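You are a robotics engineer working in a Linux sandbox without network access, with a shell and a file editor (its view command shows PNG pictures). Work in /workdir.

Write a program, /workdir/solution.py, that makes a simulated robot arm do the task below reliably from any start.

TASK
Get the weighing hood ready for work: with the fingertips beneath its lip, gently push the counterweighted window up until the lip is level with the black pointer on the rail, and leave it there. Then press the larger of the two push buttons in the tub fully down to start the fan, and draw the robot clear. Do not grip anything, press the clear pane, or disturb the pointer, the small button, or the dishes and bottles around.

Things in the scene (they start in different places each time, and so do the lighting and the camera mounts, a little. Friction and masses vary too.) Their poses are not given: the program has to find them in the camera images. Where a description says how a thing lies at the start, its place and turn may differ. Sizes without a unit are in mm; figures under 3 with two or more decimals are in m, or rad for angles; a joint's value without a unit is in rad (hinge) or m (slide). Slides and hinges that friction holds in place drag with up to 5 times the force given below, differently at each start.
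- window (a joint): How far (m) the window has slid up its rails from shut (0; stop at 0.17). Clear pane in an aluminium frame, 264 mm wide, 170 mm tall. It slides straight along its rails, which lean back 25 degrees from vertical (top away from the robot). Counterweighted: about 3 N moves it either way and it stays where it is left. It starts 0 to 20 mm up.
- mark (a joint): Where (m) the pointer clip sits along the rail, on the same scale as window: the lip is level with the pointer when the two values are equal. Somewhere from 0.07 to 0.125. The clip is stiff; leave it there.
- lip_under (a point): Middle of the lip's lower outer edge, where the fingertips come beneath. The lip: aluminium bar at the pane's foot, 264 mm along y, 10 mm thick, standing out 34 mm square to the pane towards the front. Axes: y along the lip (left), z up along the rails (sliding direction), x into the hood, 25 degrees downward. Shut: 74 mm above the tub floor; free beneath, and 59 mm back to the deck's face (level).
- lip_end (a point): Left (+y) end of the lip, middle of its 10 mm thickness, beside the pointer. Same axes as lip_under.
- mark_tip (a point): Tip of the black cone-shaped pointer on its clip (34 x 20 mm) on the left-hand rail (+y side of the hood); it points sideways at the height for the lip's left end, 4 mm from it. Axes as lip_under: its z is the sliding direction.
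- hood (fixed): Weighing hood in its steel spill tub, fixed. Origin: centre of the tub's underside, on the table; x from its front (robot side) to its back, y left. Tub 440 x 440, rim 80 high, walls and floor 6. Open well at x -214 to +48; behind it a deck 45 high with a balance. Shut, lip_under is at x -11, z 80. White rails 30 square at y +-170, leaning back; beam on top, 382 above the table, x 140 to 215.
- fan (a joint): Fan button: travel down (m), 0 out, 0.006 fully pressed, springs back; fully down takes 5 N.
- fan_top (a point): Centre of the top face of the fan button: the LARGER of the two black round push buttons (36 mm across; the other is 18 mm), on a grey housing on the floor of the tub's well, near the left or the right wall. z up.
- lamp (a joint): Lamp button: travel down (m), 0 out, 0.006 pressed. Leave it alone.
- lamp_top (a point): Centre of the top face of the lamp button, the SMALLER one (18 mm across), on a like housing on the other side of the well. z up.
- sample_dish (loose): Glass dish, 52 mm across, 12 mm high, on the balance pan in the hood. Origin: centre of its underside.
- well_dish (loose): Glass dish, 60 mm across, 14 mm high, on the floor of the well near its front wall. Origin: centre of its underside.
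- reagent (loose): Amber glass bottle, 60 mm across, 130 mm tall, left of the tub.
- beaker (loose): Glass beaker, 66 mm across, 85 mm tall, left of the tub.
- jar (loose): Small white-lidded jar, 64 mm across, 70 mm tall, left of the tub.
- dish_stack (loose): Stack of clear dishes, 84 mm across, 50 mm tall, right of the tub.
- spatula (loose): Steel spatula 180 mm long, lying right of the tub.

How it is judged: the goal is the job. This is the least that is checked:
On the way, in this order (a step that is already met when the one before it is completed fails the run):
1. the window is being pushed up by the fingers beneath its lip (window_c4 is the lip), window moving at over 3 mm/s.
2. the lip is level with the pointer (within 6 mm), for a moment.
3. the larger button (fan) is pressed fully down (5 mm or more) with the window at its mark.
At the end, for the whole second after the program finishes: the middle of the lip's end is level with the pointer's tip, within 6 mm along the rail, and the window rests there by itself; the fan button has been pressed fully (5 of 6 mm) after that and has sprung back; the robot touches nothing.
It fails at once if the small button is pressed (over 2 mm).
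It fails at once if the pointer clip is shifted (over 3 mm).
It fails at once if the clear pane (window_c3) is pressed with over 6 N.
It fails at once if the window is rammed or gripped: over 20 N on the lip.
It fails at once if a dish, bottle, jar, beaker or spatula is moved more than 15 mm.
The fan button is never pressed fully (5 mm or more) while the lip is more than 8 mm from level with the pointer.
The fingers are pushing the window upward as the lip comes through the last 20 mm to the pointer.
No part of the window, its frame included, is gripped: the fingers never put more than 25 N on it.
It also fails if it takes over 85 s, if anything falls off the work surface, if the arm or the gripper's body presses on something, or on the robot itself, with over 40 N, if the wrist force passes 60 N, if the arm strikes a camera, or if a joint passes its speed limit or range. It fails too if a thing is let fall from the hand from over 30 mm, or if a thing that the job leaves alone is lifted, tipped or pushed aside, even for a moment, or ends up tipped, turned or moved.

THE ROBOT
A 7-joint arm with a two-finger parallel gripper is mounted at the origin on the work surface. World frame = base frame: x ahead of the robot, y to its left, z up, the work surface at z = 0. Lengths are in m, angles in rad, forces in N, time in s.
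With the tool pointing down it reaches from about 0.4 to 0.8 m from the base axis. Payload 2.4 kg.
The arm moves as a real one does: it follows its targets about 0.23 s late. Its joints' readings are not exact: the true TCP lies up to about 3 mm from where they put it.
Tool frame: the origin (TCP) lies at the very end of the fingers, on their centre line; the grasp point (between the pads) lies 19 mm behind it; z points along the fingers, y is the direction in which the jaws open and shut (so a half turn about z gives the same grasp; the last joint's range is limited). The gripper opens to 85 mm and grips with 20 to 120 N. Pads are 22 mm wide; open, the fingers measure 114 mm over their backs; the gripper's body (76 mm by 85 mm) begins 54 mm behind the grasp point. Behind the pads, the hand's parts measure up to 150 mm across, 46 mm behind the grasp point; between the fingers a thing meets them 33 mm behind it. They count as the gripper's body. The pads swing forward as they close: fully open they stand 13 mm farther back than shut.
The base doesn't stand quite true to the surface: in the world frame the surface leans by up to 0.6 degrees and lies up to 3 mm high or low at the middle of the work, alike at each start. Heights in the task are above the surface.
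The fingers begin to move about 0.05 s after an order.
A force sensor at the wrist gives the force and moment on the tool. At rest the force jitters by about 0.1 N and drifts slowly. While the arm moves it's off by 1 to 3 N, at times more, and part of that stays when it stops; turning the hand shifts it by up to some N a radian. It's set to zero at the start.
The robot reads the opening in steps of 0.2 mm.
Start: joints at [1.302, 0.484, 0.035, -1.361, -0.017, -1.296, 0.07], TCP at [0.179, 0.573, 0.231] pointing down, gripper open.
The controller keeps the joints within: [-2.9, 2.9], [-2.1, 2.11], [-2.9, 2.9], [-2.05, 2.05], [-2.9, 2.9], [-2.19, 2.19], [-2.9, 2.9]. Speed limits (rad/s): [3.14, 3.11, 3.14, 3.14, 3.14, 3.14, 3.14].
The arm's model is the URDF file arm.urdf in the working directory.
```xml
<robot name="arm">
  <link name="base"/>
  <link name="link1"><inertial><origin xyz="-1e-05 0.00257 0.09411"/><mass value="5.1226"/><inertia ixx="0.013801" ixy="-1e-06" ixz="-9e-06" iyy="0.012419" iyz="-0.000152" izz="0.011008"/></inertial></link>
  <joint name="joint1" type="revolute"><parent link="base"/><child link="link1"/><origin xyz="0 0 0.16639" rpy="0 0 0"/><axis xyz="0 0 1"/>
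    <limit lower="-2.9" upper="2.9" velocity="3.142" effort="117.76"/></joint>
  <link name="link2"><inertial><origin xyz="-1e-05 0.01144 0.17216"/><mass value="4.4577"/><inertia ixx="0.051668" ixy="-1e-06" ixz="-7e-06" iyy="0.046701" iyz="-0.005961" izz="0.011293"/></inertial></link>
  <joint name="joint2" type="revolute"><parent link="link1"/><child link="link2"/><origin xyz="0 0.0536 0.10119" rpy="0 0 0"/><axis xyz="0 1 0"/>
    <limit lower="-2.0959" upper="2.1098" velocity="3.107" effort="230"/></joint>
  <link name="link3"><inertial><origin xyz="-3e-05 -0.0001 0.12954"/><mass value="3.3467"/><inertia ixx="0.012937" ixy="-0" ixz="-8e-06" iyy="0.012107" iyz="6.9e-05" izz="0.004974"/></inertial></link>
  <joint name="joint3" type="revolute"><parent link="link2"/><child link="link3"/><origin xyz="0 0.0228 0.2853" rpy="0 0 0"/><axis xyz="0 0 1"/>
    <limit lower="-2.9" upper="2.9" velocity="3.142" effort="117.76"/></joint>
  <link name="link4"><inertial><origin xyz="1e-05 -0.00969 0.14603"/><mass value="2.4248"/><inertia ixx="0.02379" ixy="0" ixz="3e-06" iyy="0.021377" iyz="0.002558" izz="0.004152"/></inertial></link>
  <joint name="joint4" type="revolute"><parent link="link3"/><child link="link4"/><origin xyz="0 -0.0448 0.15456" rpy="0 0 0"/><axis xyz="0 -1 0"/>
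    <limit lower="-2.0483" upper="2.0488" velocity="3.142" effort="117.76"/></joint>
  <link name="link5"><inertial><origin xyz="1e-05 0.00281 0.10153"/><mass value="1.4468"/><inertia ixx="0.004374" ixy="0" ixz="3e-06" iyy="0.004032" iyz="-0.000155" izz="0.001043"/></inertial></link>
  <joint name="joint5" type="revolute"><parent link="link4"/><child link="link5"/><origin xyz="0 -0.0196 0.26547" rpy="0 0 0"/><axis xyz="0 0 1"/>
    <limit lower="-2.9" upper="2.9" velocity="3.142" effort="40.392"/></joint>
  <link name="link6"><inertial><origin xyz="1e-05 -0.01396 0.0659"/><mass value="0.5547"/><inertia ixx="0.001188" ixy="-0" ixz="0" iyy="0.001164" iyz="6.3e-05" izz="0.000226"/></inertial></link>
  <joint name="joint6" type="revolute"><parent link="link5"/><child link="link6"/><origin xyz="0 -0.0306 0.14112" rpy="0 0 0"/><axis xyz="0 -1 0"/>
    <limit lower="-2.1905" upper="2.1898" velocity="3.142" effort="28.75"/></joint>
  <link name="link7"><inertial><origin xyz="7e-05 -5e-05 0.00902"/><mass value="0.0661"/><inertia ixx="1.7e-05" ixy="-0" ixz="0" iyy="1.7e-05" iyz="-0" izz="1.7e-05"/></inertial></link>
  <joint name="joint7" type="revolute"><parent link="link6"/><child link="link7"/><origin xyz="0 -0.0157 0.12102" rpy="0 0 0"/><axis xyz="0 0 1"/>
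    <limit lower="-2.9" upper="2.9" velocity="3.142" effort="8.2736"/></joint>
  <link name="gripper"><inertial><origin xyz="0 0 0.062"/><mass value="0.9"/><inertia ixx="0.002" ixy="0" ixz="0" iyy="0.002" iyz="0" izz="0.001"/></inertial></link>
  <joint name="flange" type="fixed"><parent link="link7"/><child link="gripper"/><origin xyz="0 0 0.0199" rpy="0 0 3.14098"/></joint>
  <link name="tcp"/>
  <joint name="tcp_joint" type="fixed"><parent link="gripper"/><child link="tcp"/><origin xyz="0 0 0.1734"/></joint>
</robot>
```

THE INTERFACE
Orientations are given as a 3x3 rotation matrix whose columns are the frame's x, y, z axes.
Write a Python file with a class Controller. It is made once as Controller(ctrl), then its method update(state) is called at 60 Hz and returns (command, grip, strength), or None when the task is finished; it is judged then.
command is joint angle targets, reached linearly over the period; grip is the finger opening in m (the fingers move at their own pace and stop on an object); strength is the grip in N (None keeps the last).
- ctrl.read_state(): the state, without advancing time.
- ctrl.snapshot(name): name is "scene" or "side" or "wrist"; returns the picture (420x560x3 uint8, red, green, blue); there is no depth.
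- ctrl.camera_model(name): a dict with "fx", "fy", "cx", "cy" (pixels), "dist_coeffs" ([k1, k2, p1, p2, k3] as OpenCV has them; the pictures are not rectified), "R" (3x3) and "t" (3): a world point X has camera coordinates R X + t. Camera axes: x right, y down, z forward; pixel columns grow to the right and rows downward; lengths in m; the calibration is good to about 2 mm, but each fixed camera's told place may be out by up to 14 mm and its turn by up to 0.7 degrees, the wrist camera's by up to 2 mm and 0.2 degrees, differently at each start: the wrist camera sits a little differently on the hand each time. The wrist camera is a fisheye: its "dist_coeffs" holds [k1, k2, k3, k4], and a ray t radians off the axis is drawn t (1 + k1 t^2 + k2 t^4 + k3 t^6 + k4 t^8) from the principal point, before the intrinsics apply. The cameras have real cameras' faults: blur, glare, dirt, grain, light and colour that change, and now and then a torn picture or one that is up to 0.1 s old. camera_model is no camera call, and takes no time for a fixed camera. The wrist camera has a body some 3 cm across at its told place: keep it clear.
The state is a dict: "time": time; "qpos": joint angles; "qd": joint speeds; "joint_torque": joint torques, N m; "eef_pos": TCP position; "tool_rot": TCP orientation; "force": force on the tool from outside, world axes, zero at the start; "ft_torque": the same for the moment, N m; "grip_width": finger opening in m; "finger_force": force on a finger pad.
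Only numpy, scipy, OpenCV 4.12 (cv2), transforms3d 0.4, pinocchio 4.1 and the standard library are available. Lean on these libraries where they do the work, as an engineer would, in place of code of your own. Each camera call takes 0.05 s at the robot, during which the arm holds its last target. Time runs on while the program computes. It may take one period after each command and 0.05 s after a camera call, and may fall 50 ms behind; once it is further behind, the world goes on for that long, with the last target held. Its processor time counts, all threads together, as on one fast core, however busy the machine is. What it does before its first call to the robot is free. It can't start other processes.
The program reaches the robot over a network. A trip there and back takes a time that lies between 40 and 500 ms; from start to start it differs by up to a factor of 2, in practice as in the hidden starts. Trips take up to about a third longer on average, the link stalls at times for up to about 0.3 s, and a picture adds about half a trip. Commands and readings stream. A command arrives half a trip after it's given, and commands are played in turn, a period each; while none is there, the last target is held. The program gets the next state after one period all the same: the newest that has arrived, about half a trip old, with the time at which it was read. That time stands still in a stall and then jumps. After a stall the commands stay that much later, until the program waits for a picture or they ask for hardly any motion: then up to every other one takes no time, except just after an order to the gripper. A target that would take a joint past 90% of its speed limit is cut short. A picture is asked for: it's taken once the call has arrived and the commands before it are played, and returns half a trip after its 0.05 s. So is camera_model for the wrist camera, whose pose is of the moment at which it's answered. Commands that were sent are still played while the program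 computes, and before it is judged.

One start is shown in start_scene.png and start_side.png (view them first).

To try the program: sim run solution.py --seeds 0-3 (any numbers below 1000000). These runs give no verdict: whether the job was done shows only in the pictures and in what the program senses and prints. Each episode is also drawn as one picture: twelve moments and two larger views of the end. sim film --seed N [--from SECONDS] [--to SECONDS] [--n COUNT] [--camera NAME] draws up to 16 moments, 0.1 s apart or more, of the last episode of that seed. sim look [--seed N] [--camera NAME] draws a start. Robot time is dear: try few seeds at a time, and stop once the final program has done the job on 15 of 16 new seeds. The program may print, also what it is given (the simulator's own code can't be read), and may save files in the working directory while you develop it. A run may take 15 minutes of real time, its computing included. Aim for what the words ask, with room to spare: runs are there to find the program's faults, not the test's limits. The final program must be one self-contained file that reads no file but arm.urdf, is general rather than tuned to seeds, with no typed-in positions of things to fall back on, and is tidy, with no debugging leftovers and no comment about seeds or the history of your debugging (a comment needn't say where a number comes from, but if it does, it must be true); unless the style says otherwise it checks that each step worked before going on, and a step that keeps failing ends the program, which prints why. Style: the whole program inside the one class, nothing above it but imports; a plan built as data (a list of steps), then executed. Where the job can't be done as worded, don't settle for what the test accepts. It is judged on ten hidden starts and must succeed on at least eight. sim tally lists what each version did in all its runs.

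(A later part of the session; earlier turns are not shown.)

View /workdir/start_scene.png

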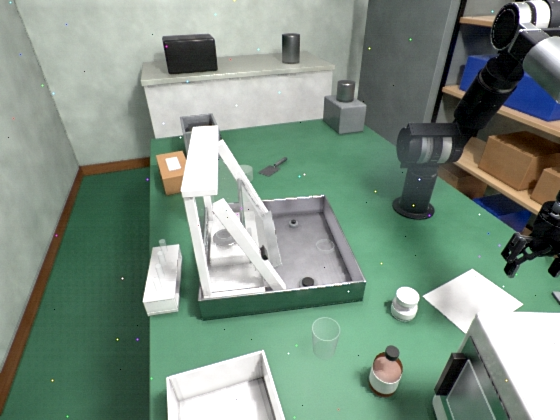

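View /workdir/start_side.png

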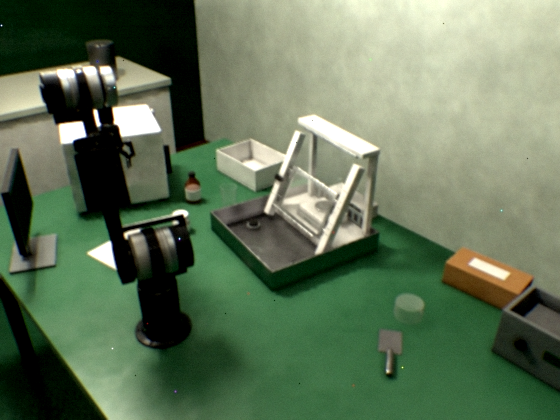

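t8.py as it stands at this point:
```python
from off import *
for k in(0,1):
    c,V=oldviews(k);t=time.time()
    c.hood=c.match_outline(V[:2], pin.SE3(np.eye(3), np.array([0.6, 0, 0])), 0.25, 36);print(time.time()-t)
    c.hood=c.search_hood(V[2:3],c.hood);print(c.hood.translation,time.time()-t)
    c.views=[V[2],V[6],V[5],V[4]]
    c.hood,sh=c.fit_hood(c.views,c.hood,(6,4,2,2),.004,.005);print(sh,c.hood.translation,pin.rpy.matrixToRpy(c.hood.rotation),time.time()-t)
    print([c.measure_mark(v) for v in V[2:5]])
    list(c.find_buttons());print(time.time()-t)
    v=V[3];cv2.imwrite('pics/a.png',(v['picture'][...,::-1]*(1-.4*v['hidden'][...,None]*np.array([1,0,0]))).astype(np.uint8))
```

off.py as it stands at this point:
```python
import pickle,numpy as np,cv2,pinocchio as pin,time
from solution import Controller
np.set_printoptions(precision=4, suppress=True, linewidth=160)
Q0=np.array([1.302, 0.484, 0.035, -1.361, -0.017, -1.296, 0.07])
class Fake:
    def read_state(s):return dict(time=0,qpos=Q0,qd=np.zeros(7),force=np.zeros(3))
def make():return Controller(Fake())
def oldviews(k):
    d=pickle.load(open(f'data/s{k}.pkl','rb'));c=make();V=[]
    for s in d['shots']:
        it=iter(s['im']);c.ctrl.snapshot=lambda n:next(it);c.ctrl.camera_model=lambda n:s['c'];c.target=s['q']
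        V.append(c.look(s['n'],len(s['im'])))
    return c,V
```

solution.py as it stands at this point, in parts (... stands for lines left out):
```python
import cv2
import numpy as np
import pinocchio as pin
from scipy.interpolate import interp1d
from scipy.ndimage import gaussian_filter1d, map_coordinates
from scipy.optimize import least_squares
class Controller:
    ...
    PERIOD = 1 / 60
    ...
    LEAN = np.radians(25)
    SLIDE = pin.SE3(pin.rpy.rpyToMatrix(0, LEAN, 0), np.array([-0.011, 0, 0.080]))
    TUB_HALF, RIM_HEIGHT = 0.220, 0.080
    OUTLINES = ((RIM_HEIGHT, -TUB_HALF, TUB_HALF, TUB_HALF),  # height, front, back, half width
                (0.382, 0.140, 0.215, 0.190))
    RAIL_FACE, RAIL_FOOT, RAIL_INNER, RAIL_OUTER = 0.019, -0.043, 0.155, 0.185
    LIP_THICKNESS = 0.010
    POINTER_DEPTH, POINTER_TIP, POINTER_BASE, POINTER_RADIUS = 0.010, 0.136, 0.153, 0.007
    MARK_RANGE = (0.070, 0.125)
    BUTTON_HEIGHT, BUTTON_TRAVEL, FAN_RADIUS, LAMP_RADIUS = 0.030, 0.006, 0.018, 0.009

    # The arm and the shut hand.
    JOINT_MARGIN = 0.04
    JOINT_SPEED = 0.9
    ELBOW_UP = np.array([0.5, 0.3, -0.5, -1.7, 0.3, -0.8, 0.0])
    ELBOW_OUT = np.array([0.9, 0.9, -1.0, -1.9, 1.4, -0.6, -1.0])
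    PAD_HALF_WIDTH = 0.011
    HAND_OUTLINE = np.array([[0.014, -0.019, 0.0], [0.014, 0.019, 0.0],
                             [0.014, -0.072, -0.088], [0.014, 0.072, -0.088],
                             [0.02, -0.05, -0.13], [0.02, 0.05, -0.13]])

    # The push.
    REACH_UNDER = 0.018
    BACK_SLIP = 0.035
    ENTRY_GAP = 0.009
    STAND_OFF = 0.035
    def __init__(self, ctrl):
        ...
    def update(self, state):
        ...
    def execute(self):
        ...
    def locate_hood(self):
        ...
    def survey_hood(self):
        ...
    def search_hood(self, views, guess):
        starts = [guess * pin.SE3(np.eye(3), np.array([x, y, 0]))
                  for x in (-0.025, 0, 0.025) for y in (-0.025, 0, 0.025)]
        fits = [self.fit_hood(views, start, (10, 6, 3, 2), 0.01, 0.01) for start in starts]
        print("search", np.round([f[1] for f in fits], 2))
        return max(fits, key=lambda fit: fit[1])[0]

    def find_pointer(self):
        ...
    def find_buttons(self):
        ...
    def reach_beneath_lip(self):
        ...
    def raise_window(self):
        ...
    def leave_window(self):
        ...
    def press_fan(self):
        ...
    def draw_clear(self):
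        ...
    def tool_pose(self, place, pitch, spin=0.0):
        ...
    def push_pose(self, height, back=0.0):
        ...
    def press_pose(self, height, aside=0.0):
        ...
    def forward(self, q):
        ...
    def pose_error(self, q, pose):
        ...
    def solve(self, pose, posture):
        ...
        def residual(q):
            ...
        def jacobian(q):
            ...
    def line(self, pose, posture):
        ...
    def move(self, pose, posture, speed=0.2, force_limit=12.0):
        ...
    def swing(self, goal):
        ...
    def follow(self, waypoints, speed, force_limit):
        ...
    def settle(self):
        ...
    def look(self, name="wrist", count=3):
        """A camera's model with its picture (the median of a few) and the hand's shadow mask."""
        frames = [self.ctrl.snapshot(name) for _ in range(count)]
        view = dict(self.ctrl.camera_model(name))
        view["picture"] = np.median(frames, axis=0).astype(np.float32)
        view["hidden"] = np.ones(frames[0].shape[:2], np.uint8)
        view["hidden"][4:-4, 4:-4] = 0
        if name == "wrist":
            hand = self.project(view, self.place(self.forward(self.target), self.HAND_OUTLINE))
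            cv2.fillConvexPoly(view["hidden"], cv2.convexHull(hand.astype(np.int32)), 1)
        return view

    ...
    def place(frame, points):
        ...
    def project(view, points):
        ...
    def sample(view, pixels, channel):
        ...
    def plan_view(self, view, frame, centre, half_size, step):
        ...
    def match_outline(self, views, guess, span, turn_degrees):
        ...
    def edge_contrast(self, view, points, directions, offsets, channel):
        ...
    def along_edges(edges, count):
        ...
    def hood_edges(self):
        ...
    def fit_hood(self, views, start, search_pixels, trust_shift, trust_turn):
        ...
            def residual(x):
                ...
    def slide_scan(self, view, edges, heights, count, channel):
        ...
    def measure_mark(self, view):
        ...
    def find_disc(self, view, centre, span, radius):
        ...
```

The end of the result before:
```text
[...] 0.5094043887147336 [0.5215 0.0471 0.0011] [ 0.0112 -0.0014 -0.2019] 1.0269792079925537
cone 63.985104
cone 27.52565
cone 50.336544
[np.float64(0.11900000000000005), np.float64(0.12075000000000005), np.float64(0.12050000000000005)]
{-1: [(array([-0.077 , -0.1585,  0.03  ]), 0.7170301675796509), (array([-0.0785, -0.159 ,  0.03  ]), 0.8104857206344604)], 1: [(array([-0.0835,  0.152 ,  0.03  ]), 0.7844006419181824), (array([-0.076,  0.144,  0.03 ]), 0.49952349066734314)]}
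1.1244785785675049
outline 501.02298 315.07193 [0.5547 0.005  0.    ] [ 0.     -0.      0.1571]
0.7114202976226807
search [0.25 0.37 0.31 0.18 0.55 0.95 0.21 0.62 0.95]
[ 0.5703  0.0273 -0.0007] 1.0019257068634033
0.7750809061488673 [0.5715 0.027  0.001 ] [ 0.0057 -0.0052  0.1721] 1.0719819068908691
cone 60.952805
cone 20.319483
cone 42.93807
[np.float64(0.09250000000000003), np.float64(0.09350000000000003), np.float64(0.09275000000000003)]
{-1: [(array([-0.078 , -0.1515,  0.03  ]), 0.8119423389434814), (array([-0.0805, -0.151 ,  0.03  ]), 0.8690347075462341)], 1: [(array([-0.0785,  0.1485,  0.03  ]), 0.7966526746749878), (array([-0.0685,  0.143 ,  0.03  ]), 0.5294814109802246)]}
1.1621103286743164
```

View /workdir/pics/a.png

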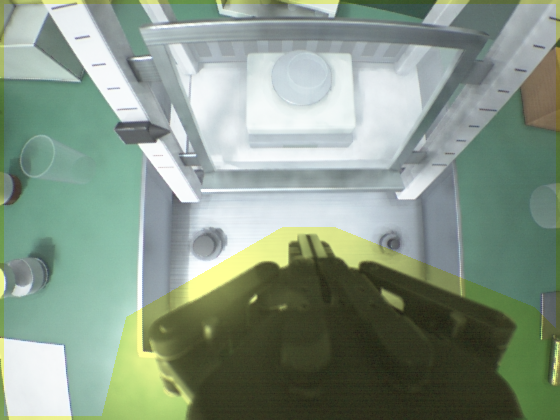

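```bash
cd /workdir && python3 - <<'E'
s=open('solution.py').read()
s=s.replace('''np.array([[0.014, -0.019, 0.0], [0.014, 0.019, 0.0],
                             [0.014, -0.072, -0.088], [0.014, 0.072, -0.088],
                             [0.02, -0.05, -0.13], [0.02, 0.05, -0.13]])''','''np.array([[0.02, -0.05, -0.13], [0.014, -0.072, -0.088], [0.014, -0.019, 0.0],
                             [0.014, 0.019, 0.0], [0.014, 0.072, -0.088], [0.02, 0.05, -0.13]])''')
s=s.replace('cv2.fillConvexPoly(view["hidden"], cv2.convexHull(hand.astype(np.int32)), 1)','cv2.fillPoly(view["hidden"], [hand.astype(np.int32)], 1)')
s=s.replace("(10, 6, 3, 2), 0.01","(14, 9, 5, 3, 2), 0.01")
open('solution.py','w').write(s)
E
python3 t8.py | grep search
cat > go.sh <<'E'
cat solution.py devtail.py > dev.py; sim run dev.py --seeds $1
E
sh go.sh 0-1
```

```text
search [0.23 0.26 0.21 0.25 0.59 0.33 0.37 0.59 0.43]
search [0.29 0.38 0.94 0.23 0.95 0.94 0.2  0.62 0.94]
seed 0: ran (62.58 s, 1.8 s of it while the program computed)
  peaks (forces smoothed over 0.04 s; joint_speed as a share of its limit): {'wrist_N': 11.28, 'joint_speed': 0.28}
  printed:
    0.0 locate the hood
    outline 653.53406 353.02026 [0.5139 0.0404 0.    ] [ 0.      0.     -0.1833]
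    0.0 survey the hood
    search [0.16 0.29 0.23 0.29 0.58 0.58 0.2  0.58 0.37]
    fit 0.5578800557880056 [0.521  0.0473 0.0009] [ 0.0106 -0.0029 -0.2018]
    13.6 find the pointer
    cone 57.3158
    mark 0.12150000000000005
    14.1 find the buttons
    {-1: [(array([-0.077, -0.161,  0.03 ]), 0.7006881237030029), (array([-0.0775, -0.161 ,  0.03  ]), 0.8311755657196045)], 1: [(array([-0.083,  0.152,  0.03 ]), 0.6487948894500732), (array([-0.0745,  0.1425,  0.03  ]), 0.5821395516395569)]}
    14.1 reach beneath the lip
    pitch 61 [ 1.0402  0.9155 -1.0831 -1.9935  1.4756 -0.5104 -0.735 ]
    refit 0.42045454545454547 [-0.0005 -0.0002  0.0016  0.0004 -0.0006  0.004 ]
    22.4 raise the window
    cone 3.7358735
    mark 0.11500000000000005 [-1.8963  0.9411 -1.4864]
    cone 15.32621
    mark 0.12450000000000006 [-0.4978  0.8856 -2.1643]
    cone 13.279832
    mark 0.12525000000000006 [-0.1544  0.6238 -2.0348]
    34.7 leave the window
    41.4 press the fan button
    the hand met 8.0 N
    [-1.5454 -2.1788  9.4063]
    57.7 draw clear
    Done.
    data/r1.pkl
seed 1: ran (63.77 s, 1.71 s of it while the program computed)
  peaks (forces smoothed over 0.04 s; joint_speed as a share of its limit): {'wrist_N': 12.9, 'joint_speed': 0.29}
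  printed:
    0.0 locate the hood
    outline 504.6282 319.60883 [0.5547 0.005  0.    ] [ 0.     -0.      0.1571]
    0.0 survey the hood
    search [0.26 0.35 0.94 0.4  0.95 0.95 0.27 0.95 0.95]
    fit 0.7553041018387553 [ 0.5702  0.0269 -0.0006] [ 0.0074 -0.0018  0.1705]
    14.7 find the pointer
    cone 55.19558
    mark 0.09400000000000003
    15.5 find the buttons
    {-1: [(array([-0.0775, -0.1545,  0.03  ]), 0.8271185159683228), (array([-0.0785, -0.153 ,  0.03  ]), 0.8447929620742798)], 1: [(array([-0.078 ,  0.1475,  0.03  ]), 0.7794011235237122), (array([-0.0705,  0.141 ,  0.03  ]), 0.4755624234676361)]}
    15.5 reach beneath the lip
    pitch 51 [ 0.7421  0.9674 -1.0788 -2.0083  2.0068 -0.8339 -1.7112]
    refit 0.5376344086021505 [ 0.0024  0.0006  0.0011 -0.0001 -0.0121  0.0023]
    24.5 raise the window
    cone 6.77213
    mark 0.08975000000000002 [-1.4587  0.3666 -3.5097]
    cone 2.497556
    mark 0.09775000000000003 [-1.7314  0.6809 -3.2377]
    cone 9.384199
    mark 0.09775000000000003 [-1.4179  0.162  -3.4476]
    35.3 leave the window
    43.5 press the fan button
    the hand met 8.2 N
    [-2.9806  0.6625 10.015 ]
    58.8 draw clear
    Done.
    data/r0.pkl
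seed 0 drawn, picture: /workdir/pics/film_5_0.png
seed 1 drawn, picture: /workdir/pics/film_5_1.png
2 run
```

```bash
cd /workdir && cat > show.py <<'E'
import pickle,sys,cv2,numpy as np
d=pickle.load(open(f'data/r{sys.argv[1]}.pkl','rb'))
im=[s['view']['picture'][...,::-1] for s in d['shots'][2:]]
while len(im)%4:im.append(im[0]*0)
cv2.imwrite(f'pics/s{sys.argv[1]}.png',np.vstack([np.hstack(im[i:i+4]) for i in range(0,len(im),4)]))
E
python3 show.py 0; python3 show.py 1
cat > plot.py <<'E'
from off import *
import sys
def panel(t,Y,title,w=900,h=260):
    I=np.full((h,w,3),255,np.uint8);Y=np.array(Y).T if isinstance(Y,list) else Y
    lo,hi=Y.min(),Y.max();X=((t-t.min())/(np.ptp(t)+1e-9)*(w-60)+50)
    f=lambda y:h-15-(y-lo)/(hi-lo+1e-9)*(h-35)
    st=10**np.floor(np.log10((hi-lo)/2+1e-9));st*=2 if (hi-lo)/st>10 else 1
    for v in np.arange(np.ceil(lo/st)*st,hi,st):cv2.line(I,(50,int(f(v))),(w,int(f(v))),(220,)*3);cv2.putText(I,'%g'%round(v,4),(2,int(f(v))+4),0,.4,(0,0,0))
    for v in np.arange(np.ceil(t.min()),t.max()):x=int((v-t.min())/np.ptp(t)*(w-60)+50);cv2.line(I,(x,15),(x,h-12),(235,)*3);cv2.putText(I,'%g'%v,(x-6,h-2),0,.35,(0,0,0))
    for k in range(Y.shape[1]):cv2.polylines(I,[np.c_[X,f(Y[:,k])].astype(np.int32)],False,[(0,0,220),(0,160,0),(220,0,0),(0,0,0)][k])
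    cv2.putText(I,title,(60,12),0,.45,(0,0,0));return I
cols=[]
for k in sys.argv[1:]:
    d=pickle.load(open(f'data/r{k}.pkl','rb'));c=make();H=pin.SE3(d['end']['hood']);S=H*c.SLIDE
    L=d['log'];t=np.array([l[0] for l in L]);P=np.array([c.forward(l[1]).translation for l in L]);F=np.array([l[2] for l in L]);C=np.array([c.forward(l[3]).translation for l in L]);st=np.array([l[4] for l in L])
    a=np.isin(st,['raise the window','leave the window']);a[np.argmax(a)-200:np.argmax(a)]=True;b=st=='press the fan button';b[np.where(b)[0][-1]:][:100]=True;b&=P[:,2]<.055
    s=lambda P:(P-S.translation)@S.rotation*1000;h=lambda P:(P-H.translation)@H.rotation*1000
    cols.append(np.vstack([panel(t[a],F[a]@S.rotation,f'r{k} force n,y,u (r,g,b)'),panel(t[a],s(P)[a],'tcp slide'),panel(t[a],np.clip(s(C)-s(P),-7,7)[a],'cmd-tcp'),panel(t[b],F[b],'press force'),panel(t[b],[h(P)[b,2],h(C)[b,2]],'z, cmd')]))
cv2.imwrite('pics/plot.png',np.hstack(cols))
E
python3 plot.py 0 1
```

View /workdir/pics/s0.png

View /workdir/pics/s1.png

View /workdir/pics/plot.png

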